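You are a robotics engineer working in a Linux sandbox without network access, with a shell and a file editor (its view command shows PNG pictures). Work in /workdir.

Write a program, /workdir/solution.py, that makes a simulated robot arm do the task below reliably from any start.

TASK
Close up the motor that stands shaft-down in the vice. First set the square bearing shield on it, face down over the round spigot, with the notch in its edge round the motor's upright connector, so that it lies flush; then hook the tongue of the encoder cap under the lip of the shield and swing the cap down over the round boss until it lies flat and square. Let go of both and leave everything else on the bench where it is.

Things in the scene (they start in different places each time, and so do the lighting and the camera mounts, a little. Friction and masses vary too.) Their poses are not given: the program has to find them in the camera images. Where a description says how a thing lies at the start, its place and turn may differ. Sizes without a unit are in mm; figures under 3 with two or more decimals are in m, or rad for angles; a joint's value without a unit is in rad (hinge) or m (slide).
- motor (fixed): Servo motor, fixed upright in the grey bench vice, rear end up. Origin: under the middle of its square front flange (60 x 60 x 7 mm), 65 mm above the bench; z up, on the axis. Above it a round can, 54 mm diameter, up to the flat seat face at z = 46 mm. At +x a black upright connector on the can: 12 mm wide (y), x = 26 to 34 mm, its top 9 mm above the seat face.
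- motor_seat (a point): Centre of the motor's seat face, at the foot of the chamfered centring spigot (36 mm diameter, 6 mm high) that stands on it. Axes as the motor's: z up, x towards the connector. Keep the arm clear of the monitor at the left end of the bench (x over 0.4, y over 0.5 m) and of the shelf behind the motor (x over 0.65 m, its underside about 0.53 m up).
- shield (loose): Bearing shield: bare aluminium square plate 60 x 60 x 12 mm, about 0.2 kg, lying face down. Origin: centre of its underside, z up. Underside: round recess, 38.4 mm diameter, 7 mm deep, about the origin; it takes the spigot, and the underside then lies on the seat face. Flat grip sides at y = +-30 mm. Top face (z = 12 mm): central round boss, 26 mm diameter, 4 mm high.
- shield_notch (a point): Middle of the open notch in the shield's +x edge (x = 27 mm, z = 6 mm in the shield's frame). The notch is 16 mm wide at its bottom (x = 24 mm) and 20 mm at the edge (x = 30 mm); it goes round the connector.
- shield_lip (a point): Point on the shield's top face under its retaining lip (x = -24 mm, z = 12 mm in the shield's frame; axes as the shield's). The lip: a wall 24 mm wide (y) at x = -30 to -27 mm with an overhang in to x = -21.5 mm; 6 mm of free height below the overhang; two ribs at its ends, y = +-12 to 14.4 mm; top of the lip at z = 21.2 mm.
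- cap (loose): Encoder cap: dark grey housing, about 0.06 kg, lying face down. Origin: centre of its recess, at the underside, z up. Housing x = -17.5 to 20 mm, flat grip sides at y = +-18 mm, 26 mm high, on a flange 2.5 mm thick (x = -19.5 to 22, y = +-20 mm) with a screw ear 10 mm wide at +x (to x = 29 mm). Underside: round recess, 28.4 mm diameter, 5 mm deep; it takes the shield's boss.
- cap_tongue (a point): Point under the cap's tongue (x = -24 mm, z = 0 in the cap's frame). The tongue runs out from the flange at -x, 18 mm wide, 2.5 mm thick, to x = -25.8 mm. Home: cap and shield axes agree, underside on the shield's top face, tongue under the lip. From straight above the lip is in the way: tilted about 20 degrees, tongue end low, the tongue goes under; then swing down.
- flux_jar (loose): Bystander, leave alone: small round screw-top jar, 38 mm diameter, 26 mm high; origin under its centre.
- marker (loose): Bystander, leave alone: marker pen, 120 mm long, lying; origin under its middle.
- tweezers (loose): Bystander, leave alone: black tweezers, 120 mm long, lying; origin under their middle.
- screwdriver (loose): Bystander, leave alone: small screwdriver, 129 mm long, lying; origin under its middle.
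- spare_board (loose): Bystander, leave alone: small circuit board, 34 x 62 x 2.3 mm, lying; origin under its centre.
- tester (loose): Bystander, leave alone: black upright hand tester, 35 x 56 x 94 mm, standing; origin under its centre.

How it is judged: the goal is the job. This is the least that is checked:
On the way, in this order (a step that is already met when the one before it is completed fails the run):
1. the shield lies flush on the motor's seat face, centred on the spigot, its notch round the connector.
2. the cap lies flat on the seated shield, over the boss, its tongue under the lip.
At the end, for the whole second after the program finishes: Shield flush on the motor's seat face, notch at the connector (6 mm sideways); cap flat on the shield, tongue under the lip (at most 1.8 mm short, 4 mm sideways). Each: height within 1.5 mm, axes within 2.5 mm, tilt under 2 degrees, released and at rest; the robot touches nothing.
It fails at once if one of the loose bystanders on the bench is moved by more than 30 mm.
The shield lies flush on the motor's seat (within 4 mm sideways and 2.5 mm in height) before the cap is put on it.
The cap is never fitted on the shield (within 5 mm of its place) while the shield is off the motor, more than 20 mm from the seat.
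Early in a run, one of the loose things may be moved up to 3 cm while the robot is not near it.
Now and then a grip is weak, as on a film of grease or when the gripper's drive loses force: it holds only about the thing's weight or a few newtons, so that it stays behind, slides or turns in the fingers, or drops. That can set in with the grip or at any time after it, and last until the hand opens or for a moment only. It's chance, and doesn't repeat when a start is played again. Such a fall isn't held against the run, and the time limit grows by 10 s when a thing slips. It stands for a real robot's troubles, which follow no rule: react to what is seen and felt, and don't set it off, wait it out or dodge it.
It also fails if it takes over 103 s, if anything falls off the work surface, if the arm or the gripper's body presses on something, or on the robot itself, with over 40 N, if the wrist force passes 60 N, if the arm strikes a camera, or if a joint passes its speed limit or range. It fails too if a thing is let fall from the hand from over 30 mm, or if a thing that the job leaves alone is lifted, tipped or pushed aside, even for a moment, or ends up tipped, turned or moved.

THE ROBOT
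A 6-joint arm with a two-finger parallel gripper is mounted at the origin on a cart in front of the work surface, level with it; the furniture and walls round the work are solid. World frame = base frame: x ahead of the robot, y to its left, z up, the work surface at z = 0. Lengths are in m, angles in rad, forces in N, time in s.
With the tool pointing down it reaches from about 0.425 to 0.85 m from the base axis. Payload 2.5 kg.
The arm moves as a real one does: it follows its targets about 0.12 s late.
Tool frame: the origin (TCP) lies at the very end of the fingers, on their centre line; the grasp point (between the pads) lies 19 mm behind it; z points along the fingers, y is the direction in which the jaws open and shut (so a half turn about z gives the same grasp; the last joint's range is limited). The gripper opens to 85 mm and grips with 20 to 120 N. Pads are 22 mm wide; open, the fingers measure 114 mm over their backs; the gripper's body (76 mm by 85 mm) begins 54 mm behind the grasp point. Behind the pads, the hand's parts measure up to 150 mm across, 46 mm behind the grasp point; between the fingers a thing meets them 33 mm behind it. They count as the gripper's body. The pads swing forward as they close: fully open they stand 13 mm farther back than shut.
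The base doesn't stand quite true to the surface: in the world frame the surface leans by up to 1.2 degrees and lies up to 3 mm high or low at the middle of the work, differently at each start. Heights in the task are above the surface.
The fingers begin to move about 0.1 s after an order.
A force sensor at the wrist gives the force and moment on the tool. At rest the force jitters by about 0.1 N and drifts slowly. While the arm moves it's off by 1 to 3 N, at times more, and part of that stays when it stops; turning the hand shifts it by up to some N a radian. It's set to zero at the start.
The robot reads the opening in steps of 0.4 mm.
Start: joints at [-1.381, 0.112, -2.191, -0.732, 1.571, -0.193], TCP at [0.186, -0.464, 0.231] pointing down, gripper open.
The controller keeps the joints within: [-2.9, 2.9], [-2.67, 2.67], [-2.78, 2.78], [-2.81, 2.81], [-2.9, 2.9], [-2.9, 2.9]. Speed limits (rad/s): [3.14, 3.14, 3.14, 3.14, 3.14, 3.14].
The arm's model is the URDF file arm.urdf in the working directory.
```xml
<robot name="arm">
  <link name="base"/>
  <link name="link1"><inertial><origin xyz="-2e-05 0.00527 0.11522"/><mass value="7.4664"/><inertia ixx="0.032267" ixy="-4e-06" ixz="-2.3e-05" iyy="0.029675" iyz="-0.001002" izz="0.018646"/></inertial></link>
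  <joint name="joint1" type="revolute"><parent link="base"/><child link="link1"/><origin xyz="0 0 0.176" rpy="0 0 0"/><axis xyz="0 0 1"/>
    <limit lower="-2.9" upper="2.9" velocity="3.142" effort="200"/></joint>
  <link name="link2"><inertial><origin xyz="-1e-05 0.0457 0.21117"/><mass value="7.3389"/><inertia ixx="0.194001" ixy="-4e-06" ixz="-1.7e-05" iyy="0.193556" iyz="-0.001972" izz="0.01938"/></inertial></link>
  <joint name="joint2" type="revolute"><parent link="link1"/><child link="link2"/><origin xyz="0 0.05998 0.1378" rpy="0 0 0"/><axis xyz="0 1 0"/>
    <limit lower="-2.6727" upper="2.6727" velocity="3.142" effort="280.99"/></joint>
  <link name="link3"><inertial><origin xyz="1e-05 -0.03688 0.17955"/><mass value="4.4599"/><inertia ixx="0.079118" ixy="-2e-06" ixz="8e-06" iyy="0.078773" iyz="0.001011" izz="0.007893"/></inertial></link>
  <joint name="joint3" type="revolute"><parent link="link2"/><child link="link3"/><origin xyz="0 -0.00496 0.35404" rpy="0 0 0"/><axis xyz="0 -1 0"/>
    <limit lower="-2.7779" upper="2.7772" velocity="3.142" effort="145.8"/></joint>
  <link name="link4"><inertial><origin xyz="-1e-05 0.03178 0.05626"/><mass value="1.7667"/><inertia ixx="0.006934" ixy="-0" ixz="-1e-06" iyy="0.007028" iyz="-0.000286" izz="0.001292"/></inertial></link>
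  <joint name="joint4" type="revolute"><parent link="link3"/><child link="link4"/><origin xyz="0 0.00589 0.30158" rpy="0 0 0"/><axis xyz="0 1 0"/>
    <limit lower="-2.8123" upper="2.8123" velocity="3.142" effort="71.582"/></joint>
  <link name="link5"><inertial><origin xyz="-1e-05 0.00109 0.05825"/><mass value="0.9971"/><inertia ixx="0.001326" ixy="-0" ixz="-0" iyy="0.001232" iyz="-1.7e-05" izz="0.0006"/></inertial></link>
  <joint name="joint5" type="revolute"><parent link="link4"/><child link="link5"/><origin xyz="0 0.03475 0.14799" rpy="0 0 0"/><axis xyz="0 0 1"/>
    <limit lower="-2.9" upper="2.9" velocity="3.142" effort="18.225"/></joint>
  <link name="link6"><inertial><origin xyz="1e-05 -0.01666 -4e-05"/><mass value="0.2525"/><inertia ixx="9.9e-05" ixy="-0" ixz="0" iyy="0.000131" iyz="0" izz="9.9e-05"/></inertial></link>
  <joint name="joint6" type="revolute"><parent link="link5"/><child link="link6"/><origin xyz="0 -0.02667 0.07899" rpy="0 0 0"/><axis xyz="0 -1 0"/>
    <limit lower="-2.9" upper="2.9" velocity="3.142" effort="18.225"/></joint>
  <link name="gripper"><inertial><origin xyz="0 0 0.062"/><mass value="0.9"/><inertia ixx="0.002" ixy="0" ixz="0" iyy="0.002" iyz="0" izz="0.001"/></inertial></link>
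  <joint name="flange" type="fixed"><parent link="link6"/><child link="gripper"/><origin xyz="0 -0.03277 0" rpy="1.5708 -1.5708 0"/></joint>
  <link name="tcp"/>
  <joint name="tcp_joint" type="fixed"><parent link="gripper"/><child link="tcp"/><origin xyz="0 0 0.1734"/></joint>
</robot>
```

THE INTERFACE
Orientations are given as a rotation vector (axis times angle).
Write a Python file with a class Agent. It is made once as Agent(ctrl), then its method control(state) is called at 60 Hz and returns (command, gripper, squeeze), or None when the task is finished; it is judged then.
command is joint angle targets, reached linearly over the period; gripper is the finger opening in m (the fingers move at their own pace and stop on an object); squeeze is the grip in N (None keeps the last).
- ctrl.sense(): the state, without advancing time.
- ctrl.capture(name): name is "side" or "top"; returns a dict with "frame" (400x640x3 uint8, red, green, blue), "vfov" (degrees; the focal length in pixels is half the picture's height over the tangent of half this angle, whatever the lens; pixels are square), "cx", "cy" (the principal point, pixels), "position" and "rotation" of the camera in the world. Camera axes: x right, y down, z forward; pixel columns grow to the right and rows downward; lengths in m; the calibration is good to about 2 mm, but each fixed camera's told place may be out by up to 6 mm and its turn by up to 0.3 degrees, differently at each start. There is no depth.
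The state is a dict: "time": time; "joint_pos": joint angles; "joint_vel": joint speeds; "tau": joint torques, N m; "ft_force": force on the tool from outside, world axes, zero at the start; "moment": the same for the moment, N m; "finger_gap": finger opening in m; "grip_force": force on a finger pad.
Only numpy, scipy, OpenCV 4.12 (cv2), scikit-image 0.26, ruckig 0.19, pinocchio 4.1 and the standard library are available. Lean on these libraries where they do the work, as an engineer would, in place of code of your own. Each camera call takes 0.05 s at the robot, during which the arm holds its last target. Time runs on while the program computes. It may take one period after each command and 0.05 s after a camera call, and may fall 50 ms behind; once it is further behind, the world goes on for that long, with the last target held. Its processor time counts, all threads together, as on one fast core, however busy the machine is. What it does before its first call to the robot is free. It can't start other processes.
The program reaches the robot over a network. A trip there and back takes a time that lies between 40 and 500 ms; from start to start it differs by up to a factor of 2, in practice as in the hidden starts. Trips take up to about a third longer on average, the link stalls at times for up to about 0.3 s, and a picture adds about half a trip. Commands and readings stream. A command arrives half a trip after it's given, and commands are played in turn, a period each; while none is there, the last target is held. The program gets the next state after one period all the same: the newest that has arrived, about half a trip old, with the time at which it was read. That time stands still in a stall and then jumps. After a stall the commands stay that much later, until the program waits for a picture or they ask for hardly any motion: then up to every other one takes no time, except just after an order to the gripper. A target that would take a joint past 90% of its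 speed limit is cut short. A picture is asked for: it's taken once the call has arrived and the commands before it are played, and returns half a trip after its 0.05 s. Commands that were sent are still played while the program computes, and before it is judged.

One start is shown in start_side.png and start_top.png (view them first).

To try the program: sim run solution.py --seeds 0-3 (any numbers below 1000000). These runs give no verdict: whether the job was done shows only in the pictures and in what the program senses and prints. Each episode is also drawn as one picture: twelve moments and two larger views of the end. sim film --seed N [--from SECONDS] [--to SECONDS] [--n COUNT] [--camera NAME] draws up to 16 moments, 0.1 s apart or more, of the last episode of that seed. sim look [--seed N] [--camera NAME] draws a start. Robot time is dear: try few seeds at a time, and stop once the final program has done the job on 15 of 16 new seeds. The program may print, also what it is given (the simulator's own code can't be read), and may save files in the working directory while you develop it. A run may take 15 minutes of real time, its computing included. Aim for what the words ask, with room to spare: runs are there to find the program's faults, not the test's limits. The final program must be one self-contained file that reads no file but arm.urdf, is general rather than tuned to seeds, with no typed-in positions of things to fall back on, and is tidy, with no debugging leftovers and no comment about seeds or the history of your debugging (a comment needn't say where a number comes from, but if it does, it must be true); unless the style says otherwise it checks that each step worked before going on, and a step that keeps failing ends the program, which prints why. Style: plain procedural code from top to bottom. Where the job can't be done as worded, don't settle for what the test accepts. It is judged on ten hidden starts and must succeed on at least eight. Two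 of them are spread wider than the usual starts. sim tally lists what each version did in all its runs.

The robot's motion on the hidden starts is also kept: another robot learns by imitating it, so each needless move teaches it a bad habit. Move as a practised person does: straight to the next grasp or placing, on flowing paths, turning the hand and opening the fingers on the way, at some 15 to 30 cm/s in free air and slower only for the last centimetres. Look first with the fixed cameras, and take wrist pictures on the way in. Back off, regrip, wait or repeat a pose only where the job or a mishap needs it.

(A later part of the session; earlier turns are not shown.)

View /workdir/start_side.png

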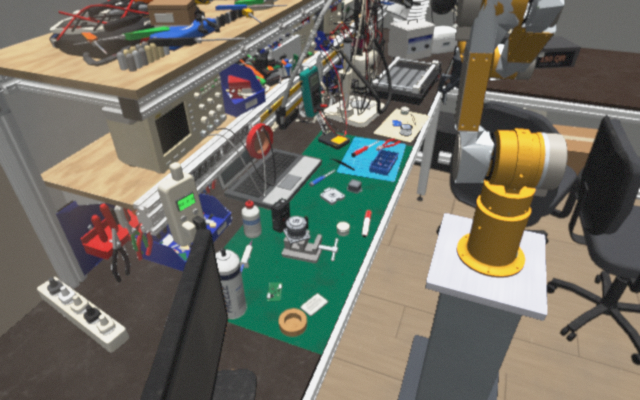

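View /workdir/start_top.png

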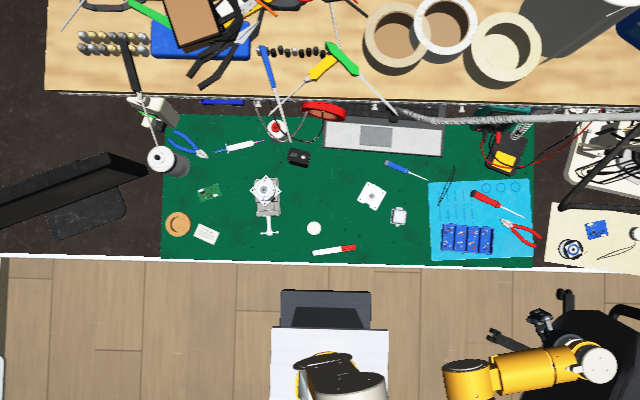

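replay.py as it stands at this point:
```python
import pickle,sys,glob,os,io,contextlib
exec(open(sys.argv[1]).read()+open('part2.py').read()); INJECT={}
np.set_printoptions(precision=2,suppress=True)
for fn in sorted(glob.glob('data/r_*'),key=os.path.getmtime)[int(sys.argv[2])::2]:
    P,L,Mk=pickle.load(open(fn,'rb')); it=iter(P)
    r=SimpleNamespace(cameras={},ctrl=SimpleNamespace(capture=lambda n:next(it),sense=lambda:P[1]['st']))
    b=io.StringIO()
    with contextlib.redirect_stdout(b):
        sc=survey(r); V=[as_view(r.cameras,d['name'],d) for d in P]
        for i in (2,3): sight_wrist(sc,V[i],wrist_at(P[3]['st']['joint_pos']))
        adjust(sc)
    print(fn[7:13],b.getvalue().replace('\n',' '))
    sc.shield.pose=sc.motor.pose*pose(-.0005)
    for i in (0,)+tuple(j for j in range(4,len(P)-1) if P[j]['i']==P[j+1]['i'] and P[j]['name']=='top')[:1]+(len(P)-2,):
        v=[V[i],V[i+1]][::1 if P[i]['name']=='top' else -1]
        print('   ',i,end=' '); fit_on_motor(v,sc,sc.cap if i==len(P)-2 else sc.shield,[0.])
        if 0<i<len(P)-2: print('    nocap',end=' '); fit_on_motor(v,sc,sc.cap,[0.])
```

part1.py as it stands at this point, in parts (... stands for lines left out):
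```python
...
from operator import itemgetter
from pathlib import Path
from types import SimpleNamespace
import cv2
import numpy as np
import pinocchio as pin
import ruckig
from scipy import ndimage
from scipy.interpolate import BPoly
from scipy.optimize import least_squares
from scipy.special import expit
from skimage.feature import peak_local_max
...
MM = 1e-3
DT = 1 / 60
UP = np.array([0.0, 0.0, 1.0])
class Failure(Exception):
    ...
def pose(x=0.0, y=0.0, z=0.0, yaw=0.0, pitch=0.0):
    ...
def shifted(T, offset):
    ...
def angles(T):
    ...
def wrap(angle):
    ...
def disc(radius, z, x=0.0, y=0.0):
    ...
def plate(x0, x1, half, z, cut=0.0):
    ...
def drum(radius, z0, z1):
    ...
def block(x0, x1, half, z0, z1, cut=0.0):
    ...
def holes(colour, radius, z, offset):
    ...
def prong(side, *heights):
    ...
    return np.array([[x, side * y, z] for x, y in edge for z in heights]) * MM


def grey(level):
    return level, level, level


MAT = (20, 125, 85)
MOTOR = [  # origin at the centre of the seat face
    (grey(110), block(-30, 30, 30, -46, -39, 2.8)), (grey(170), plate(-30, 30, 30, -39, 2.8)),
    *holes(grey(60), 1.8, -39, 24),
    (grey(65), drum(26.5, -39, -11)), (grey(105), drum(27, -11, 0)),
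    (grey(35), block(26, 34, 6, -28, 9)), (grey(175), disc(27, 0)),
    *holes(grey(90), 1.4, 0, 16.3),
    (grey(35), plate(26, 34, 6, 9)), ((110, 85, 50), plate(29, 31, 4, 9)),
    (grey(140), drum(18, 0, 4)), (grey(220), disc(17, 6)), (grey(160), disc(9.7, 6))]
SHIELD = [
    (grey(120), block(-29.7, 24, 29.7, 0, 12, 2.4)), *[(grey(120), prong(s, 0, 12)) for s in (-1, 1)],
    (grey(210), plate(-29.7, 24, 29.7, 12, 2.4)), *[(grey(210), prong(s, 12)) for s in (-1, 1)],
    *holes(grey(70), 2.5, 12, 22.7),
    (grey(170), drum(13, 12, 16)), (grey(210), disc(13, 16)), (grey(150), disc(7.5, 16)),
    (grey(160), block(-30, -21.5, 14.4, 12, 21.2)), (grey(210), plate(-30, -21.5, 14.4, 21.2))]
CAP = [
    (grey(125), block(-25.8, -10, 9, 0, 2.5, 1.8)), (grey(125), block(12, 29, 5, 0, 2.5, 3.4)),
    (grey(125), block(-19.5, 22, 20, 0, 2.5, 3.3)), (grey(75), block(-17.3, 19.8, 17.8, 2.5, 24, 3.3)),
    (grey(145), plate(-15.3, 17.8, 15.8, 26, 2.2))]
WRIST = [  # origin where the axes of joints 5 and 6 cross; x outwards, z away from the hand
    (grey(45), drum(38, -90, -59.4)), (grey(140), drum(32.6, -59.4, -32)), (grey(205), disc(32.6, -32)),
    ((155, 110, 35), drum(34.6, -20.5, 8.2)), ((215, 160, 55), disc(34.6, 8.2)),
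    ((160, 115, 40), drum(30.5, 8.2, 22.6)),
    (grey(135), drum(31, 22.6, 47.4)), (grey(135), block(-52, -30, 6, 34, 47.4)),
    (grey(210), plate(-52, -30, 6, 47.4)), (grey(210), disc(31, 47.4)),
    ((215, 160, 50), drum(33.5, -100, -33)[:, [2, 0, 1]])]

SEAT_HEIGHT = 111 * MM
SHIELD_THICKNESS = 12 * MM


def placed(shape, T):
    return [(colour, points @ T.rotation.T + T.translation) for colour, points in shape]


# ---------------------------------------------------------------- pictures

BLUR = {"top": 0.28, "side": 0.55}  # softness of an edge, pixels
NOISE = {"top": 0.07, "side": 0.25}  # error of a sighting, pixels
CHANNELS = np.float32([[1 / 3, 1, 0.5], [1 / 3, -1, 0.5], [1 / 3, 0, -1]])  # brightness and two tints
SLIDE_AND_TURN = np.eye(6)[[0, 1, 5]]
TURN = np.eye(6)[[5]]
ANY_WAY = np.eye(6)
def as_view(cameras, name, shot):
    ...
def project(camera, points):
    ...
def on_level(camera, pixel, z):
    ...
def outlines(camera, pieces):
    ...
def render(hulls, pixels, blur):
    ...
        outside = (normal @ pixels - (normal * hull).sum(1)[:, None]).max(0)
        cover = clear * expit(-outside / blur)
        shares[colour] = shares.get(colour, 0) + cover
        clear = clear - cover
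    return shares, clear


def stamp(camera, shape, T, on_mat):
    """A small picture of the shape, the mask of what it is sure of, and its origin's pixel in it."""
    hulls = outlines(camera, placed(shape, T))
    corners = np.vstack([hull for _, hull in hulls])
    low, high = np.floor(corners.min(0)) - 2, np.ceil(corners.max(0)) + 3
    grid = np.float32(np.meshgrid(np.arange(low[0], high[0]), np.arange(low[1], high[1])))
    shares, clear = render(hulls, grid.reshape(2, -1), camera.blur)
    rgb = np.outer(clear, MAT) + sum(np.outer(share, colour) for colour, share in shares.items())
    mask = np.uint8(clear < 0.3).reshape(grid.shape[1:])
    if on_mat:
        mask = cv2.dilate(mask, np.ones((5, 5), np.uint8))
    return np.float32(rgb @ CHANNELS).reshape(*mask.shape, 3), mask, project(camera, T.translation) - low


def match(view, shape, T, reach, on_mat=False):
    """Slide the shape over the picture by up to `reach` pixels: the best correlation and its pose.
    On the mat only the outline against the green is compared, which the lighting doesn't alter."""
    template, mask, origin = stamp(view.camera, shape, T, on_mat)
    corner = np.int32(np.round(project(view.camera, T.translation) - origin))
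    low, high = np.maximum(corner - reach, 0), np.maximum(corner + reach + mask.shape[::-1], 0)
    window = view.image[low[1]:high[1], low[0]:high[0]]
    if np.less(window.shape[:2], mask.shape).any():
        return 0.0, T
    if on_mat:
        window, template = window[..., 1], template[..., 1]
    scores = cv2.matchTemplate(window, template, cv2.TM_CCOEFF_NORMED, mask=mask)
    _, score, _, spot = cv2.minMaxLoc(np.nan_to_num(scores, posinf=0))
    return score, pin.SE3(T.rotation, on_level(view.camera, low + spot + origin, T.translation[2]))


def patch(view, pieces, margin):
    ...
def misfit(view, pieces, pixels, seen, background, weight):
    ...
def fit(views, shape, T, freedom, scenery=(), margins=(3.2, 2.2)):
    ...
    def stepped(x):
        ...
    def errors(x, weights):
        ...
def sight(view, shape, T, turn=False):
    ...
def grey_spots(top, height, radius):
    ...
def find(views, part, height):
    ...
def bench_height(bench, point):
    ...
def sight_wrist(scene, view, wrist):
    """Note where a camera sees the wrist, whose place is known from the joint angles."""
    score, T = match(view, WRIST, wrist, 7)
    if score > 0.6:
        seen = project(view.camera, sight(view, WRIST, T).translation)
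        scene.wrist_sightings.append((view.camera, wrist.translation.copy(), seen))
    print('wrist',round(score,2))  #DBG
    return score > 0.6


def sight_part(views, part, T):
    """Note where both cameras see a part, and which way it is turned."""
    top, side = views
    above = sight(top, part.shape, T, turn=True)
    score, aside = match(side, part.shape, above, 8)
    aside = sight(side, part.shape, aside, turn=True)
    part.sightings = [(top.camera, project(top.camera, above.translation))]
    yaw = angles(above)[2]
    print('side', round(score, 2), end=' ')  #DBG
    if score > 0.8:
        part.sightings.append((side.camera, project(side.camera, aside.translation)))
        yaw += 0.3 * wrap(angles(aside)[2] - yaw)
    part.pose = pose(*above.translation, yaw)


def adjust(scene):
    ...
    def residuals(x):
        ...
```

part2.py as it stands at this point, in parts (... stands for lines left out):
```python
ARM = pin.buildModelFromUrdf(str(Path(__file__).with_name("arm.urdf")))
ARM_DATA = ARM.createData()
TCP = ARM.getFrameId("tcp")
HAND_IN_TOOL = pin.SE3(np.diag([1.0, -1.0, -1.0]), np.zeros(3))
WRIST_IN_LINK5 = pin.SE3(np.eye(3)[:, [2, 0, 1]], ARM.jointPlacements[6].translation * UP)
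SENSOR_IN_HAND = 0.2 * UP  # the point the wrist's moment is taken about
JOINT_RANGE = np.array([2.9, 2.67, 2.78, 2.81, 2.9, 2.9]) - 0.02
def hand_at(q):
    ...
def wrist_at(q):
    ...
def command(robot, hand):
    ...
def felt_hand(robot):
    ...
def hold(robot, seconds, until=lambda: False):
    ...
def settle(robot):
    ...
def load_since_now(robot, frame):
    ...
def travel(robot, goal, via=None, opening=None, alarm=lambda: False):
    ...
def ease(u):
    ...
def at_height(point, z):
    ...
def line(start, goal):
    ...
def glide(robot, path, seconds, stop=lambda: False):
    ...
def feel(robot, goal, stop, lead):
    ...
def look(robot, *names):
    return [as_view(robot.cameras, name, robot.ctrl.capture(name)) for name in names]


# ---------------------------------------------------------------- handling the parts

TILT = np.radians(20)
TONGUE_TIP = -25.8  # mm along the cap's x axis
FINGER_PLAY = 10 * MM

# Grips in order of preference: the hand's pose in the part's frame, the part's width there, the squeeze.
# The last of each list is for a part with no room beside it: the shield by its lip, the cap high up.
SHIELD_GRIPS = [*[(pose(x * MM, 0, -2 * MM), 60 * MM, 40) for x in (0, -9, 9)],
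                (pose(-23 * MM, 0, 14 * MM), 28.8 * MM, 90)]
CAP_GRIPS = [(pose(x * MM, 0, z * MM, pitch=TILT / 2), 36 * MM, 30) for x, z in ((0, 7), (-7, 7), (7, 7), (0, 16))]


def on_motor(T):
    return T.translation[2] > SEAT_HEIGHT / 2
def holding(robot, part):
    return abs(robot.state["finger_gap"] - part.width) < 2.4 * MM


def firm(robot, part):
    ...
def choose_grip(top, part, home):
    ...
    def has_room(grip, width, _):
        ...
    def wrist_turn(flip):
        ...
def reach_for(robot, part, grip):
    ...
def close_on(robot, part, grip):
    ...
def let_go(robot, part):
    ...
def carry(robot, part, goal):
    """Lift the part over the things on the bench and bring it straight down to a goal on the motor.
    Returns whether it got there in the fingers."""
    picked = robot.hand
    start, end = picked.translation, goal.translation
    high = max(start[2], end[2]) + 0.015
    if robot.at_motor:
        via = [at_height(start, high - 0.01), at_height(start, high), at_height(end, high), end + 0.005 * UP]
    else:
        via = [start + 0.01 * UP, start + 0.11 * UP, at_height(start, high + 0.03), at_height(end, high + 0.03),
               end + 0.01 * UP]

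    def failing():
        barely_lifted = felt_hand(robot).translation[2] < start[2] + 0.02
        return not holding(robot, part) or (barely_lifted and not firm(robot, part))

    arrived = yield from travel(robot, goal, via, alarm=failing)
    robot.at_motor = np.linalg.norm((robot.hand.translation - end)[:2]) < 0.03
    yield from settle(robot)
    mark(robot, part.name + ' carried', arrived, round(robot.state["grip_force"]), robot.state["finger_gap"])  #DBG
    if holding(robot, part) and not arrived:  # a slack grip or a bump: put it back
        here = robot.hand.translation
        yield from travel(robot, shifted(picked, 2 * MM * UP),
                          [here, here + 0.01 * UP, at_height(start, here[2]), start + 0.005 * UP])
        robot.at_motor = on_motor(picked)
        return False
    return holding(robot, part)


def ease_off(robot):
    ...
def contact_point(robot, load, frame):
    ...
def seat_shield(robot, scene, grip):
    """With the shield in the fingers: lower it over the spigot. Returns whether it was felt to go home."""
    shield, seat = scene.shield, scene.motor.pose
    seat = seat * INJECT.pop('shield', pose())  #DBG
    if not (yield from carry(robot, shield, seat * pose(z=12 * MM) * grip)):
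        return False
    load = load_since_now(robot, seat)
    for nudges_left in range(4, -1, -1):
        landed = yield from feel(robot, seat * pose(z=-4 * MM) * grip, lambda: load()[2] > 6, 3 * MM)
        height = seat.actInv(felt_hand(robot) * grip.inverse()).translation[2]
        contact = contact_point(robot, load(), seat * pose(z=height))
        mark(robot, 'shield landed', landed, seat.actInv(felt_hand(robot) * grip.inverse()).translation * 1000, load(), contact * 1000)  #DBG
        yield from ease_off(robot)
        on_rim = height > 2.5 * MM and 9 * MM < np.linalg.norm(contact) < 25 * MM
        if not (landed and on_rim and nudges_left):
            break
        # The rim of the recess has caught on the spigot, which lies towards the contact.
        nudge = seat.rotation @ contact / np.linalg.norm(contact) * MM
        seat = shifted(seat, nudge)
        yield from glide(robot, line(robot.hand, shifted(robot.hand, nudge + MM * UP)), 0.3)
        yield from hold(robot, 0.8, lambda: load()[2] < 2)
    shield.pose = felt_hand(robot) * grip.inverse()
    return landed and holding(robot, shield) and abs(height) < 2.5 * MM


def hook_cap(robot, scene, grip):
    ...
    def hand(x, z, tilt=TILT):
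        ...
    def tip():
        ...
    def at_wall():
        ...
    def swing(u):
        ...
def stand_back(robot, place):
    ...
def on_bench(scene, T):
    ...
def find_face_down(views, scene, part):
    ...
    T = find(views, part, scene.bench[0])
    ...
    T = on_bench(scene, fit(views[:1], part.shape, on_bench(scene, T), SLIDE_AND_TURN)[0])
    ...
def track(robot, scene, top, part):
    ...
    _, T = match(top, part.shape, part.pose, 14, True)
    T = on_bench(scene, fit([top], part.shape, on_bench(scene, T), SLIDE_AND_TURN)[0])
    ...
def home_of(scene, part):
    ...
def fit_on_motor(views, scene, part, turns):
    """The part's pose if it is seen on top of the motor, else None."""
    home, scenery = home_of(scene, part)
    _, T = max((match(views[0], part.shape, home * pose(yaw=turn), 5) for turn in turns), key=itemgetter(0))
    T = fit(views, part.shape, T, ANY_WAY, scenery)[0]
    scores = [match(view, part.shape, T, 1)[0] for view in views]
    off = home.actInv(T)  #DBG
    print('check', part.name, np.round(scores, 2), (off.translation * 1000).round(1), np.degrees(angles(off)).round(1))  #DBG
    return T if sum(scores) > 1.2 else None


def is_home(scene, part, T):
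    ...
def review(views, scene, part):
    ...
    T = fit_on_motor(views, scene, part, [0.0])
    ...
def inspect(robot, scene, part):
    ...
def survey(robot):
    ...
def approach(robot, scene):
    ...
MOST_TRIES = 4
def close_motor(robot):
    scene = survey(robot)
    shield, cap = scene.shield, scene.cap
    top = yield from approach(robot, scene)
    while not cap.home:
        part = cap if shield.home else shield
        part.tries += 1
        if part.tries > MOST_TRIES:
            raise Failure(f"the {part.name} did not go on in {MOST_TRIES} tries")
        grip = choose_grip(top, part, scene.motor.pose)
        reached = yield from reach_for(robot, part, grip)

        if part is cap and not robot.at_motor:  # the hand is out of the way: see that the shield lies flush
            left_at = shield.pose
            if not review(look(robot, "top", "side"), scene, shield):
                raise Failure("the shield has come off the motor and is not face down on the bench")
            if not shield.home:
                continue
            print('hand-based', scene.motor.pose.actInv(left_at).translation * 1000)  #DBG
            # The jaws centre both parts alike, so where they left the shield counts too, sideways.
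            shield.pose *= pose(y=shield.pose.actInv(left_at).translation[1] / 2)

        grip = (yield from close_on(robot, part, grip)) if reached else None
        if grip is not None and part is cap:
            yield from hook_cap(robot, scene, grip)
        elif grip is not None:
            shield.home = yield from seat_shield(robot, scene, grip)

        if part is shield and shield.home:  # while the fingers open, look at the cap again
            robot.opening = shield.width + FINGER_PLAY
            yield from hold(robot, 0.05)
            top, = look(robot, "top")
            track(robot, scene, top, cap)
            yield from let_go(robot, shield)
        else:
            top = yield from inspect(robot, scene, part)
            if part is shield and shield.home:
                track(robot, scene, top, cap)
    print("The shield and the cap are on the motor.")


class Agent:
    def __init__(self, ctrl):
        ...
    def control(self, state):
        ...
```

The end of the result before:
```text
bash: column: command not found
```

```bash
cd /workdir; paste a.txt <(grep -o 'side.*\|check [a-z]* \[[^]]*\]' b.txt) | tr -s ' '
```

```text
435605 wrist 0.88 side 0.94 side 0.88 side 0.96 wrist 0.92 wrist 0.81 	side 0.94 side 0.82 side 0.91 wrist 0.92 wrist 0.81 
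 0 check shield [0.27 0.2 ] [ 6.7 4.1 -0.8] [-4.1 -1.5 -0.3]	check shield [0.22 0.13]
 5 check shield [0.83 0.9 ] [-0.8 0.1 0.4] [ 0.6 0.2 -0.4]	check shield [0.81 0.86]
 nocap check cap [0.36 0.12] [10.5 -6.7 -3.3] [-10.7 1.4 0.3]	check cap [0.38 0.05]
 7 check cap [0.77 0.78] [-0.4 0.3 -0.4] [-0.7 -0.6 0.3]	check cap [0.88 0.88]
406393 wrist 0.86 side 0.95 side 0.91 side 0.9 wrist 0.88 wrist 0.85 	side 0.94 side 0.81 side 0.88 wrist 0.89 wrist 0.85 
 0 check shield [0.3 0.24] [ 2.9 4.8 -2.1] [-9. -1.4 1.2]	check shield [0.21 0.15]
 6 check shield [0.83 0.92] [-0.7 0.2 0.5] [ 1.2 1.9 -0.1]	check shield [0.81 0.9 ]
 nocap check cap [0.12 0.26] [ 4.1 -9.9 -5. ] [-16.9 5.1 -3.5]	check cap [0.08 0.29]
 8 check cap [0.79 0.84] [-0.6 1.1 0.1] [ 1. 0.7 -1.2]	check cap [0.88 0.91]
454211 wrist 0.85 side 0.94 side 0.91 side 0.96 wrist 0.86 wrist 0.81 	side 0.94 side 0.85 side 0.93 wrist 0.86 wrist 0.81 
 0 check shield [0.45 0.41] [ 2.9 3.5 -2.1] [-5.8 -0.3 0.3]	check shield [0.4 0.31]
 5 check shield [0.85 0.91] [ 0.9 -1. 0.5] [ 0.7 -0.6 -1. ]	check shield [0.85 0.89]
 nocap check cap [0.41 0.08] [ 8.8 -12.9 -6.2] [-7.7 4.2 -0.6]	check cap [0.38 0.07]
 9 check cap [0.76 0.87] [ 1.3 -1.5 0.5] [-1.2 -1.6 -1.1]	check cap [0.87 0.94]
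439628 wrist 0.87 side 0.95 side 0.91 side 0.89 wrist 0.89 wrist 0.82 	side 0.95 side 0.86 side 0.9 wrist 0.9 wrist 0.82 
 0 check shield [0.44 0.39] [ 3. 2.5 -3.9] [-8.6 -0.1 0.3]	check shield [0.38 0.28]
 7 check shield [0.88 0.91] [-0.2 0.4 0.1] [0.4 0.5 0.3]	check shield [0.87 0.89]
 nocap check cap [0.16 0.13] [ 4.4 -10.1 -3.9] [-14.7 6.3 -1.8]	check cap [0.1 0.11]
 9 check cap [0.78 0.84] [-7.7 0.5 7. ] [0.3 7.1 0.4]	check cap [0.86 0.92]
421671 wrist 0.84 side 0.94 side 0.9 side 0.95 wrist 0.84 wrist 0.82 	side 0.95 side 0.87 side 0.93 wrist 0.84 wrist 0.82 
 0 check shield [0.37 0.21] [ 6.7 4.3 -0.8] [-3.9 -0.3 0.1]	check shield [0.32 0.09]
 9 check shield [0.84 0.92] [-0.5 0.4 0.5] [ 0.8 1. -0.5]	check shield [0.85 0.9 ]
 nocap check cap [0.32 0.07] [11.2 -3.4 -2.8] [-7.9 1.2 -1.1]	check cap [0.35 0.01]
 19 check cap [0.8 0.83] [-0.2 1. 0.1] [-1.5 1. -2.4]	check cap [0.87 0.92]
444753 wrist 0.86 side 0.92 side 0.89 side 0.91 wrist 0.89 wrist 0.84 	side 0.92 side 0.77 side 0.86 wrist 0.9 wrist 0.84 
 0 check shield [0.41 0.27] [5.2 1.3 0.1] [-3.2 1.4 -0.5]	check shield [0.31 0.16]
 5 check shield [0.85 0.9 ] [-1. 0. 0.2] [-0.3 -0.2 -0.5]	check shield [0.85 0.88]
 nocap check cap [ 0.41 -0.09] [13.3 -5.4 0.9] [-2.5 -4. 3.4]	check cap [ 0.48 -0.49]
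 11 check cap [0.69 0.77] [-1. -0.1 -0. ] [-1.7 -0.4 -1.1]	check cap [0.8 0.89]
396673 wrist 0.86 side 0.95 side 0.9 side 0.94 wrist 0.87 wrist 0.84 	side 0.95 side 0.86 side 0.93 wrist 0.88 wrist 0.83 
 0 check shield [0.27 0.42] [ 1.9 -1.1 -0.7] [-7.8 -4.1 0.6]	check shield [0.24 0.35]
 7 check shield [0.87 0.92] [-0.2 -1.1 0. ] [0.9 0.7 0.1]	check shield [0.85 0.9 ]
 nocap check cap [0.34 0.11] [ 6.1 -12.1 -7.1] [-9.6 8.7 0.9]	check cap [0.31 0.12]
 9 check cap [0.85 0.88] [-0.1 -1.2 -0.3] [ 1. 1.2 -0.8]	check cap [0.88 0.94]
```

```bash
cd /workdir; python3 - <<'E'
def rep(a,b):
    global s
    assert a in s,a
    s=s.replace(a,b)
def cut(a,b,new):
    global s
    i=s.index(a); j=s.index(b,i); s=s[:i]+new+s[j:]
s=open('part1.py').read()
rep("def stamp(camera, shape, T, on_mat):","def stamp(camera, shape, T, outline, ground):")
rep("np.outer(clear, MAT)","np.outer(clear, ground)")
rep("    if on_mat:\n        mask","    if outline:\n        mask")
rep("def match(view, shape, T, reach, on_mat=False):","def match(view, shape, T, reach, outline=False, ground=MAT):")
rep("On the mat only the outline against the green is compared, which the lighting doesn't alter.","With `outline`, only the outline against the green mat is compared, which the lighting doesn't alter.")
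rep("stamp(view.camera, shape, T, on_mat)","stamp(view.camera, shape, T, outline, ground)")
rep("    if on_mat:\n        window","    if outline:\n        window")
rep("if score > 0.8:\n        part.sight","if score > 0.74:\n        part.sight")
s=s.replace("score > 0.6","score > 0.7")
rep("SEAT_HEIGHT = 111 * MM\nSHIELD_THICKNESS = 12 * MM\n\n\n","SEAT_HEIGHT = 111 * MM\nSHIELD_THICKNESS = 12 * MM\n\n\n")
open('part1.py','w').write(s)
s=open('part2.py').read()
rep("14 * MM), 28.8 * MM, 90)]","14 * MM), 24 * MM, 70)]")
rep('''    return abs(robot.state["finger_gap"] - part.width) < 2.4 * MM''','''    gap = robot.state["finger_gap"] + PAD_GIVE * robot.state["grip_force"]
    return abs(gap - part.width) < 2 * MM''')
rep("FINGER_PLAY = 10 * MM\n","FINGER_PLAY = 10 * MM  # the fingers are ordered this much wider or narrower than the part\nPAD_GIVE = 0.03 * MM  # per newton of grip\n")
cut('    if holding(robot, part) and not arrived','    return holding(robot, part)','''    if not arrived and robot.state["finger_gap"] > robot.opening + 2 * MM:  # a bad grip or a bump: put it back
        here = robot.hand.translation
        if np.linalg.norm(here - start) > 0.015:
            yield from travel(robot, shifted(picked, 0.01 * UP), [here, at_height(start, here[2]), start + 0.012 * UP])
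            yield from settle(robot)
        load = load_since_now(robot, pose())
        yield from feel(robot, picked, lambda: load()[2] > 4, 4 * MM)
        robot.at_motor = on_motor(picked)
        return False
''')
rep("on_rim = height > 2.5 * MM","on_rim = height > 3.5 * MM")
rep("abs(height) < 2.5 * MM","abs(height) < 3.5 * MM")
rep("match(views[0], part.shape, home * pose(yaw=turn), 5) for turn in turns), key","match(views[0], part.shape, home * pose(yaw=turn), 5, ground=METAL) for turn in turns),\n               key")
rep("scores = [match(view, part.shape, T, 1)[0] for view in views]","scores = [match(view, part.shape, T, 1, ground=METAL)[0] for view in views]")
rep("sum(scores) > 1.2","sum(scores) > 1.1")
rep('''        if part is cap and not robot.at_motor:  # the hand is out of the way: see that the shield lies flush
            left_at = shield.pose
            if not review(look(robot, "top", "side"), scene, shield):
''','''        if part is cap and reached and not robot.at_motor:  # the hand is out of the way: is the shield flush?
            left_at = shield.pose
            top, side = look(robot, "top", "side")
            if not review([top, side], scene, shield):
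''')
open('part2.py','w').write(s)
s=open('part1.py').read(); rep("MAT = (20, 125, 85)\n","MAT, METAL = (20, 125, 85), grey(170)\n"); open('part1.py','w').write(s)
E
rm part1b.py; export OMP_NUM_THREADS=1; python3 replay.py part1.py 0 > a.txt & python3 replay.py part1.py 1 > b.txt; wait; cat a.txt b.txt | grep -o '.*check [a-z]* \[[^]]*\]' | paste - - - - | tr -s ' \t'; cat part1.py part2.py | grep -v '#DBG' > solution.py; sed -n '/the arm$/,$p' solution.py
```

```text
 0 check shield [0.23 0.14]	 5 check shield [0.79 0.86]	 nocap check cap [ 0.35 -0.02]	 7 check cap [0.81 0.82]
 0 check shield [0.25 0.23]	 5 check shield [0.86 0.73]	 nocap check cap [0.34 0.07]	 7 check cap [0.84 0.75]
 0 check shield [0.18 0.17]	 7 check shield [0.88 0.89]	 nocap check cap [ 0.29 -0.13]	 9 check cap [0.83 0.87]
 0 check shield [0.31 0.29]	 7 check shield [0.82 0.87]	 nocap check cap [ 0.42 -0.02]	 11 check cap [0.92 0.94]
 0 check shield [0.23 0.46]	 7 check shield [0.82 0.88]	 nocap check cap [0.39 0. ]	 17 check cap [0.02 0.46]
 0 check shield [0.33 0.02]	 10 check shield [0.05 0.46]	 nocap check cap [ 0.45 -0.19]	 26 check cap [ 0.42 -0.23]
 0 check shield [0.33 0.02]	 10 check cap [ 0.16 -0.26]	 0 check shield [0.3 0.23]	 7 check shield [0.85 0.63]
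 nocap check cap [0.28 0.12]	 13 check cap [0.67 0.66]	 0 check shield [0.22 0.14]	 5 check shield [0.79 0.85]
 nocap check cap [ 0.39 -0.02]	 7 check cap [0.88 0.87]	 0 check shield [0.25 0.16]	 6 check shield [0.78 0.88]
 nocap check cap [ 0.3 -0.51]	 8 check cap [0.89 0.9 ]	 0 check shield [0.41 0.34]	 5 check shield [0.85 0.88]
 nocap check cap [0.36 0.01]	 9 check cap [0.87 0.92]	 0 check shield [0.39 0.29]	 7 check shield [0.87 0.88]
 nocap check cap [0.07 0.05]	 9 check cap [0.86 0.92]	 0 check shield [0.34 0.1 ]	 9 check shield [0.85 0.9 ]
 nocap check cap [ 0.35 -0.03]	 19 check cap [0.88 0.91]	 0 check shield [0.34 0.21]	 5 check shield [0.85 0.86]
 nocap check cap [ 0.45 -0.43]	 11 check cap [0.8 0.88]	 0 check shield [0.22 0.16]	 7 check shield [0.85 0.9 ]
 nocap check cap [0.28 0.04]	 9 check cap [0.9 0.94]	
# ---------------------------------------------------------------- the arm
# "Hand" poses are the tool frame turned half round about x, so that z points up out of the hand.
# The motions are generators that yield one command a period.

ARM = pin.buildModelFromUrdf(str(Path(__file__).with_name("arm.urdf")))
ARM_DATA = ARM.createData()
TCP = ARM.getFrameId("tcp")
HAND_IN_TOOL = pin.SE3(np.diag([1.0, -1.0, -1.0]), np.zeros(3))
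WRIST_IN_LINK5 = pin.SE3(np.eye(3)[:, [2, 0, 1]], ARM.jointPlacements[6].translation * UP)
SENSOR_IN_HAND = 0.2 * UP  # the point the wrist's moment is taken about
JOINT_RANGE = np.array([2.9, 2.67, 2.78, 2.81, 2.9, 2.9]) - 0.02


def hand_at(q):
    pin.framesForwardKinematics(ARM, ARM_DATA, q)
    return ARM_DATA.oMf[TCP] * HAND_IN_TOOL


def wrist_at(q):
    pin.forwardKinematics(ARM, ARM_DATA, q)
    return ARM_DATA.oMi[5] * WRIST_IN_LINK5


def command(robot, hand):
    """The order that takes the hand to a pose near its last one."""
    q = robot.q.copy()
    for _ in range(3):
        now = hand_at(q)
        error = np.r_[hand.translation - now.translation, pin.log3(hand.rotation @ now.rotation.T)]
        q += np.linalg.solve(pin.computeFrameJacobian(ARM, ARM_DATA, q, TCP, pin.LOCAL_WORLD_ALIGNED), error)
    if np.any(np.abs(q) > JOINT_RANGE) or np.abs(q - robot.q).max() > 2.5 * DT:
        raise Failure("the hand would have to go where the arm cannot take it")
    robot.q, robot.hand = q, hand
    return q, robot.opening, robot.squeeze


def felt_hand(robot):
    return hand_at(robot.state["joint_pos"])


def hold(robot, seconds, until=lambda: False):
    for _ in range(round(seconds / DT)):
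        yield command(robot, robot.hand)
        if until():
            return True
    return False


def settle(robot):
    """Wait for the readings to show that the arm has arrived."""
    yield from hold(robot, 1.0, lambda: np.linalg.norm(
        felt_hand(robot).translation - robot.hand.translation) < 1 * MM)


def load_since_now(robot, frame):
    """A function that gives the change from now on of the wrist's force and moment, along a frame's axes.
    If the hand has just come up against something, the change is counted from before that."""
    now, before = np.mean(robot.loads[-6:], axis=0), np.median(robot.loads[-90:-45], axis=0)
    zero = now if np.linalg.norm((now - before)[0]) < 4 else before
    return lambda: ((np.mean(robot.loads[-2:], axis=0) - zero) @ frame.rotation).ravel()


def travel(robot, goal, via=None, opening=None, alarm=lambda: False):
    """Move through free air: straight to the first `via` point, on a Bezier curve to the last one,
    turning the hand meanwhile, and straight on to the goal. Brakes and returns False at a bump or alarm."""
    start, turn = angles(robot.hand), angles(goal) - angles(robot.hand)
    ends = [robot.hand.translation.copy(), goal.translation]
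    curve = BPoly(np.array(via or ends)[:, None], [0, 1])
    points = np.vstack([ends[0], curve(np.linspace(0, 1, 300)), ends[1]])
    run = np.r_[0, np.cumsum(np.linalg.norm(np.diff(points, axis=0), axis=1) + 1e-9)]
    slowing = max(1.0, np.linalg.norm(turn * [0.8, 0.8, 0.25]) / (run[-2] - run[1]))
    planner, plan, step = ruckig.Ruckig(1, DT), ruckig.InputParameter(1), ruckig.OutputParameter(1)
    plan.target_position, plan.max_velocity, plan.max_jerk = [run[-1] * slowing], [0.27], [2.0]
    plan.max_acceleration, plan.min_acceleration = [0.5], [-0.3]
    bump = np.linalg.norm(robot.state["ft_force"]) + 20
    result, clear = ruckig.Result.Working, True
    while result == ruckig.Result.Working:
        if clear and (alarm() or np.linalg.norm(robot.state["ft_force"]) > bump):
            clear = False
            plan.control_interface = ruckig.ControlInterface.Velocity
            plan.min_acceleration, plan.max_jerk = [-1.2], [12.0]
        result = planner.update(plan, step)
        step.pass_to_input(plan)
        done = step.new_position[0] / slowing
        turned = np.interp(done, run[[1, -2]], [0, 1])
        if opening is not None and turned > 0.1:
            robot.opening = opening
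        yield command(robot, pin.SE3(pin.rpy.rpyToMatrix(start + turn * ease(turned)),
                                     np.array([np.interp(done, run, axis) for axis in points.T])))
    return clear


def ease(u):
    return u * u * (3 - 2 * u)


def at_height(point, z):
    return np.r_[point[:2], z]


def line(start, goal):
    return lambda u: pin.SE3.Interpolate(start, goal, float(u))


def glide(robot, path, seconds, stop=lambda: False):
    """A short, smooth move along path(0..1), cut short if `stop` says so; returns whether it did."""
    for u in np.linspace(0, 1, round(seconds / DT) + 1)[1:]:
        if stop():
            return True
        yield command(robot, path(ease(u)))
    return False


def feel(robot, goal, stop, lead):
    """Creep towards the goal until `stop` says so; returns whether it did. The order stays within about
    `lead` of the newest reading, which bounds the force however late that reading is."""
    path, stroke = line(robot.hand, goal), goal.translation - robot.hand.translation
    length = np.linalg.norm(stroke)
    u = 0.0
    while u < 1:
        if stop():
            return True
        ahead = (robot.hand.translation - felt_hand(robot).translation) @ stroke / length
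        u = min(1.0, u + np.clip(lead - ahead, 0.05 * lead, lead) / 0.25 * DT / length)
        yield command(robot, path(u))
    return (yield from hold(robot, 0.35, stop))


def look(robot, *names):
    return [as_view(robot.cameras, name, robot.ctrl.capture(name)) for name in names]


# ---------------------------------------------------------------- handling the parts

TILT = np.radians(20)
TONGUE_TIP = -25.8  # mm along the cap's x axis
FINGER_PLAY = 10 * MM  # the fingers are ordered this much wider or narrower than the part
PAD_GIVE = 0.03 * MM  # per newton of grip

# Grips in order of preference: the hand's pose in the part's frame, the part's width there, the squeeze.
# The last of each list is for a part with no room beside it: the shield by its lip, the cap high up.
SHIELD_GRIPS = [*[(pose(x * MM, 0, -2 * MM), 60 * MM, 40) for x in (0, -9, 9)],
                (pose(-23 * MM, 0, 14 * MM), 24 * MM, 70)]
CAP_GRIPS = [(pose(x * MM, 0, z * MM, pitch=TILT / 2), 36 * MM, 30) for x, z in ((0, 7), (-7, 7), (7, 7), (0, 16))]


def on_motor(T):
    return T.translation[2] > SEAT_HEIGHT / 2


def holding(robot, part):
    gap = robot.state["finger_gap"] + PAD_GIVE * robot.state["grip_force"]
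    return abs(gap - part.width) < 2 * MM


def firm(robot, part):
    return robot.state["grip_force"] > 0.6 * part.squeeze


def choose_grip(top, part, home):
    """Take the first grip whose fingers come down on bare mat, with the wrist nearest mid-range.
    Notes its width and squeeze in the part and returns the hand's pose in the part's frame."""
    def has_room(grip, width, _):
        spots = np.array([[x + grip.translation[0], side * y, 5 * MM] for side in (-1, 1)
                          for x in np.linspace(-14, 14, 9) * MM for y in width / 2 + np.linspace(6, 23, 7) * MM])
        pixels = project(top.camera, spots @ part.pose.rotation.T + part.pose.translation)
        cols, rows = np.int32(np.round(pixels)).T
        red, green, blue = (top.image[rows, cols] @ np.linalg.inv(CHANNELS)).T
        return np.sum((green < 1.4 * red) | (green < 1.05 * blue)) < 3

    def wrist_turn(flip):
        return max(abs(wrap(angles(T)[2] + flip)) for T in (part.pose, home))

    grips = (grip for grip in part.grips[:-1] if on_motor(part.pose) or has_room(*grip))
    grip, part.width, part.squeeze = next(grips, part.grips[-1])
    return grip * pose(yaw=min((0, np.pi), key=wrist_turn))


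def reach_for(robot, part, grip):
    """Bring the open fingers down round a part. Returns whether they got there."""
    goal = part.pose * grip
    start, end = robot.hand.translation, goal.translation
    above = at_height(end, part.pose.translation[2] + 0.036)
    if robot.at_motor or start[2] < above[2]:
        high = max(start[2] + 0.05, above[2] + 0.04)
        via = [start + 0.025 * UP, at_height(start, high), at_height(end, high - 0.01), above]
    else:
        via = [start, at_height(end, start[2]), above]
    robot.at_motor = on_motor(part.pose)
    arrived = yield from travel(robot, goal, via, part.width + FINGER_PLAY)
    yield from hold(robot, 0.1)
    return arrived


def close_on(robot, part, grip):
    """Grip the part, and afresh if the fingers stay slack on it.
    Returns the hand's pose in the part's frame as it came out, or None if there is no firm grip."""
    for _ in range(2):
        robot.opening, robot.squeeze = part.width - FINGER_PLAY, part.squeeze
        yield from hold(robot, 1.0, lambda: robot.state["finger_gap"] < part.width + FINGER_PLAY - 1 * MM)
        error = part.pose.actInv(felt_hand(robot)).translation - grip.translation  # before the pads bear on it
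        if (yield from hold(robot, 0.7, lambda: holding(robot, part) and firm(robot, part))):
            return shifted(grip, error * [1, 0, 1])  # the jaws centre it along y
        if not holding(robot, part):
            break
        yield from let_go(robot, part)
        yield from hold(robot, 0.1)
    return None


def let_go(robot, part):
    robot.opening = part.width + FINGER_PLAY
    yield from hold(robot, 1.5, lambda: robot.state["finger_gap"] > part.width + 4 * MM)


def carry(robot, part, goal):
    """Lift the part over the things on the bench and bring it straight down to a goal on the motor.
    Returns whether it got there in the fingers."""
    picked = robot.hand
    start, end = picked.translation, goal.translation
    high = max(start[2], end[2]) + 0.015
    if robot.at_motor:
        via = [at_height(start, high - 0.01), at_height(start, high), at_height(end, high), end + 0.005 * UP]
    else:
        via = [start + 0.01 * UP, start + 0.11 * UP, at_height(start, high + 0.03), at_height(end, high + 0.03),
               end + 0.01 * UP]

    def failing():
        barely_lifted = felt_hand(robot).translation[2] < start[2] + 0.02
        return not holding(robot, part) or (barely_lifted and not firm(robot, part))

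    arrived = yield from travel(robot, goal, via, alarm=failing)
    robot.at_motor = np.linalg.norm((robot.hand.translation - end)[:2]) < 0.03
    yield from settle(robot)
    if not arrived and robot.state["finger_gap"] > robot.opening + 2 * MM:  # a bad grip or a bump: put it back
        here = robot.hand.translation
        if np.linalg.norm(here - start) > 0.015:
            yield from travel(robot, shifted(picked, 0.01 * UP), [here, at_height(start, here[2]), start + 0.012 * UP])
            yield from settle(robot)
        load = load_since_now(robot, pose())
        yield from feel(robot, picked, lambda: load()[2] > 4, 4 * MM)
        robot.at_motor = on_motor(picked)
        return False
    return holding(robot, part)


def ease_off(robot):
    """Take the pressure off: order the hand to stay where the contact has stopped it."""
    error = felt_hand(robot).translation - robot.hand.translation
    yield from glide(robot, line(robot.hand, shifted(robot.hand, error * UP)), 0.12)


def contact_point(robot, load, frame):
    """Where on a frame's xy plane the load acts on the hand."""
    sensor = frame.actInv(felt_hand(robot).act(SENSOR_IN_HAND))
    moment = load[3:] + np.cross(sensor, load[:3])
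    return np.array([-moment[1], moment[0], 0.0]) / max(load[2], 1.0)


def seat_shield(robot, scene, grip):
    """With the shield in the fingers: lower it over the spigot. Returns whether it was felt to go home."""
    shield, seat = scene.shield, scene.motor.pose
    if not (yield from carry(robot, shield, seat * pose(z=12 * MM) * grip)):
        return False
    load = load_since_now(robot, seat)
    for nudges_left in range(4, -1, -1):
        landed = yield from feel(robot, seat * pose(z=-4 * MM) * grip, lambda: load()[2] > 6, 3 * MM)
        height = seat.actInv(felt_hand(robot) * grip.inverse()).translation[2]
        contact = contact_point(robot, load(), seat * pose(z=height))
        yield from ease_off(robot)
        on_rim = height > 3.5 * MM and 9 * MM < np.linalg.norm(contact) < 25 * MM
        if not (landed and on_rim and nudges_left):
            break
        # The rim of the recess has caught on the spigot, which lies towards the contact.
        nudge = seat.rotation @ contact / np.linalg.norm(contact) * MM
        seat = shifted(seat, nudge)
        yield from glide(robot, line(robot.hand, shifted(robot.hand, nudge + MM * UP)), 0.3)
        yield from hold(robot, 0.8, lambda: load()[2] < 2)
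    shield.pose = felt_hand(robot) * grip.inverse()
    return landed and holding(robot, shield) and abs(height) < 3.5 * MM


def hook_cap(robot, scene, grip):
    """With the cap in the fingers: hook its tongue under the lip and swing it down."""
    cap, face = scene.cap, scene.shield.pose * pose(z=SHIELD_THICKNESS)

    def hand(x, z, tilt=TILT):
        """The hand's pose that puts the tip of the tongue at x, z (mm) over the shield's face."""
        return face * pose(x * MM, 0, z * MM, pitch=-tilt) * pose(-TONGUE_TIP * MM) * grip

    def tip():
        return face.actInv(felt_hand(robot) * grip.inverse() * pose(TONGUE_TIP * MM)).translation / MM

    x, _, z = tip()
    if robot.at_motor and x < -20 and z < 4:  # half fitted by an earlier try: unhook it first
        yield from glide(robot, line(robot.hand, hand(x + 0.5, z + 0.5)), 1.5)
        yield from glide(robot, line(robot.hand, hand(-17.5, 5)), 0.8)
        yield from hold(robot, 0.4)
    elif not (yield from carry(robot, cap, hand(-17.5, 5))):
        return

    # The tilted underside first meets the edge of the boss, with the tip a good 2 mm above the face.
    load = load_since_now(robot, face)
    touched = yield from feel(robot, hand(-17.5, -1), lambda: load()[2] > 2, 2 * MM)
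    level = tip()[2] - 2.1 if touched else 0.0

    # Slide down past that edge and in under the lip. The wall is only touched: the shield tips easily.
    def at_wall():
        return load()[0] > 2 + 0.4 * abs(load()[2])

    yield from glide(robot, line(robot.hand, hand(-17.5, level + 3)), 0.15)
    x = -17.5
    if level < 4:  # or else it has shifted in the fingers, and is just set down for a fresh grip
        yield from glide(robot, line(robot.hand, hand(-23.5, level + 0.9)), 0.6)
        stopped = yield from feel(robot, hand(-26.2, level + 0.8), at_wall, 2.4 * MM)
        x = tip()[0] + 0.9 if stopped else -25.5

    # Swing about the tip, and press home.
    hooked = robot.hand

    def swing(u):
        return line(hooked, hand(x, level + 0.7))(min(1, 8 * u)) * hand(0, 0).actInv(hand(0, 0, TILT * (1 - u)))

    blocked = yield from glide(robot, swing, 2.0, lambda: load()[2] > 12)
    if not blocked:
        yield from feel(robot, hand(x, level - 3, 0), lambda: load()[2] > 5, 2.5 * MM)
    yield from ease_off(robot)


def stand_back(robot, place):
    """Take the open hand out of the cameras' way, to the right of a place."""
    start = robot.hand.translation
    end = at_height(place + [0, -0.13, 0], max(place[2], 0) + 0.08)
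    if robot.at_motor or start[2] < 0.05:
        high = max(start[2] + 0.05, end[2])
        via = [start + 0.028 * UP, at_height(start, high), at_height(end, high), end]
    else:
        via = [start, at_height(end, max(start[2], end[2])), end]
    robot.at_motor = False
    yield from travel(robot, pose(*end, angles(robot.hand)[2]), via)


# ---------------------------------------------------------------- finding and checking the parts

def on_bench(scene, T):
    return pose(*at_height(T.translation, bench_height(scene.bench, T.translation)), angles(T)[2])


def find_face_down(views, scene, part):
    """A part's pose on the bench, or None if it isn't there or has tumbled."""
    T = find(views, part, scene.bench[0])
    if T is None:
        return None
    T = on_bench(scene, fit(views[:1], part.shape, on_bench(scene, T), SLIDE_AND_TURN)[0])
    return T if max(match(view, part.shape, T, 2)[0] for view in views) > 0.76 else None


def track(robot, scene, top, part):
    """Bring a part's pose on the bench up to date, in case it has been moved."""
    _, T = match(top, part.shape, part.pose, 14, True)
    T = on_bench(scene, fit([top], part.shape, on_bench(scene, T), SLIDE_AND_TURN)[0])
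    if match(top, part.shape, T, 1, True)[0] < 0.95:
        T = find_face_down([top, *look(robot, "side")], scene, part)
    if T is None:
        raise Failure(f"the {part.name} no longer lies face down on the bench")
    part.pose = T


def home_of(scene, part):
    """Where a part belongs, and the pieces of what it lies on there."""
    motor = placed(MOTOR, scene.motor.pose)
    if part is scene.shield:
        return scene.motor.pose, motor
    return scene.shield.pose * pose(z=SHIELD_THICKNESS), motor + placed(SHIELD, scene.shield.pose)


def fit_on_motor(views, scene, part, turns):
    """The part's pose if it is seen on top of the motor, else None."""
    home, scenery = home_of(scene, part)
    _, T = max((match(views[0], part.shape, home * pose(yaw=turn), 5, ground=METAL) for turn in turns),
               key=itemgetter(0))
    T = fit(views, part.shape, T, ANY_WAY, scenery)[0]
    scores = [match(view, part.shape, T, 1, ground=METAL)[0] for view in views]
    return T if sum(scores) > 1.1 else None


def is_home(scene, part, T):
    """Whether a pose is the part's home. Unless the recess has gone on, one side stands high."""
    if T is None:
        return False
    off = home_of(scene, part)[0].actInv(T)
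    roll, pitch, yaw = angles(off)
    rise = abs(off.translation[2]) + part.radius * np.hypot(roll, pitch)
    return rise < 2.5 * MM and np.linalg.norm(off.translation[:2]) < 3.5 * MM and abs(yaw) < np.radians(8)


def review(views, scene, part):
    """See whether a part is home, back on the bench or askew on the motor; False if it is none of these."""
    T = fit_on_motor(views, scene, part, [0.0])
    part.home = is_home(scene, part, T)
    if not part.home:
        T = find_face_down(views, scene, part)
        if T is not None:
            part.pose = T
            return True
        T = fit_on_motor(views, scene, part, np.radians(np.arange(-90, 91, 15)))
        if T is None:
            return False
    _, pitch, yaw = angles(T)
    if part.home:
        part.pose = pose(*at_height(T.translation, home_of(scene, part)[0].translation[2]), yaw)
    else:
        part.pose = pose(*T.translation, yaw, pitch)
    return True


def inspect(robot, scene, part):
    """Let go of a part, stand back and see what has become of it. Returns the top view."""
    yield from let_go(robot, part)
    places = [scene.motor.pose.translation] if robot.at_motor else []
    for place in [*places, part.start, part.start + [0, -0.08, 0.05]]:
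        yield from stand_back(robot, place)
        side, top = look(robot, "side", "top")
        if review([top, side], scene, part):
            return top
    raise Failure(f"the {part.name} is neither on the motor nor face down on the bench")


def survey(robot):
    """Find the three parts from where the arm starts."""
    views = look(robot, "top", "side")
    # radius: of the largest circle in the part's outline; reach: pixels searched round a grey spot
    motor = SimpleNamespace(name="motor", shape=MOTOR, height=SEAT_HEIGHT, radius=0.03, reach=12,
                            least_score=0.62, loose=False)
    loose = dict(height=0.0, reach=3, least_score=0.86, loose=True, home=False, tries=0)
    shield = SimpleNamespace(name="shield", shape=SHIELD, radius=0.03, grips=SHIELD_GRIPS, **loose)
    cap = SimpleNamespace(name="cap", shape=CAP, radius=0.02, grips=CAP_GRIPS, **loose)
    scene = SimpleNamespace(cameras=robot.cameras, wrist_sightings=[], parts=[motor, shield, cap],
                            motor=motor, shield=shield, cap=cap)
    sight_wrist(scene, views[0], wrist_at(robot.ctrl.sense()["joint_pos"]))
    for part in scene.parts:
        T = find(views, part, part.height)
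        if T is None:
            raise Failure(f"cannot find the {part.name}")
        sight_part(views, part, T)
        part.start = T.translation.copy()
    return scene


def approach(robot, scene):
    """Stop just short of the shield, to calibrate the cameras on the wrist and look at the shield again."""
    shield = scene.shield
    grip = pose(yaw=np.pi if abs(angles(shield.pose)[2]) > np.pi / 2 else 0.0)
    yield from travel(robot, shifted(shield.pose * grip, [0, -0.115, 0.065]), opening=SHIELD_GRIPS[0][1] + FINGER_PLAY)
    yield from hold(robot, 0.15)
    side, top = look(robot, "side", "top")
    wrist = wrist_at(robot.ctrl.sense()["joint_pos"])
    if not (sight_wrist(scene, top, wrist) and sight_wrist(scene, side, wrist)):
        raise Failure("cannot see the wrist well enough to calibrate the cameras")
    adjust(scene)
    track(robot, scene, top, shield)
    return top


# ---------------------------------------------------------------- the job

MOST_TRIES = 4


def close_motor(robot):
    scene = survey(robot)
    shield, cap = scene.shield, scene.cap
    top = yield from approach(robot, scene)
    while not cap.home:
        part = cap if shield.home else shield
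        part.tries += 1
        if part.tries > MOST_TRIES:
            raise Failure(f"the {part.name} did not go on in {MOST_TRIES} tries")
        grip = choose_grip(top, part, scene.motor.pose)
        reached = yield from reach_for(robot, part, grip)

        if part is cap and reached and not robot.at_motor:  # the hand is out of the way: is the shield flush?
            left_at = shield.pose
            top, side = look(robot, "top", "side")
            if not review([top, side], scene, shield):
                raise Failure("the shield has come off the motor and is not face down on the bench")
            if not shield.home:
                continue
            # The jaws centre both parts alike, so where they left the shield counts too, sideways.
            shield.pose *= pose(y=shield.pose.actInv(left_at).translation[1] / 2)

        grip = (yield from close_on(robot, part, grip)) if reached else None
        if grip is not None and part is cap:
            yield from hook_cap(robot, scene, grip)
        elif grip is not None:
            shield.home = yield from seat_shield(robot, scene, grip)

        if part is shield and shield.home:  # while the fingers open, look at the cap again
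            robot.opening = shield.width + FINGER_PLAY
            yield from hold(robot, 0.05)
            top, = look(robot, "top")
            track(robot, scene, top, cap)
            yield from let_go(robot, shield)
        else:
            top = yield from inspect(robot, scene, part)
            if part is shield and shield.home:
                track(robot, scene, top, cap)
    print("The shield and the cap are on the motor.")


class Agent:
    def __init__(self, ctrl):
        state = ctrl.sense()
        q = np.array(state["joint_pos"], float)
        self.robot = SimpleNamespace(ctrl=ctrl, state=state, q=q, hand=hand_at(q), opening=0.085, squeeze=40,
                                     at_motor=False, cameras={}, loads=[])
        self.commands = close_motor(self.robot)

    def control(self, state):
        self.robot.state = state
        self.robot.loads.append([state["ft_force"], state["moment"]])
        try:
            return next(self.commands, None)
        except Failure as reason:
            print("Stopped:", reason)
            return None
```

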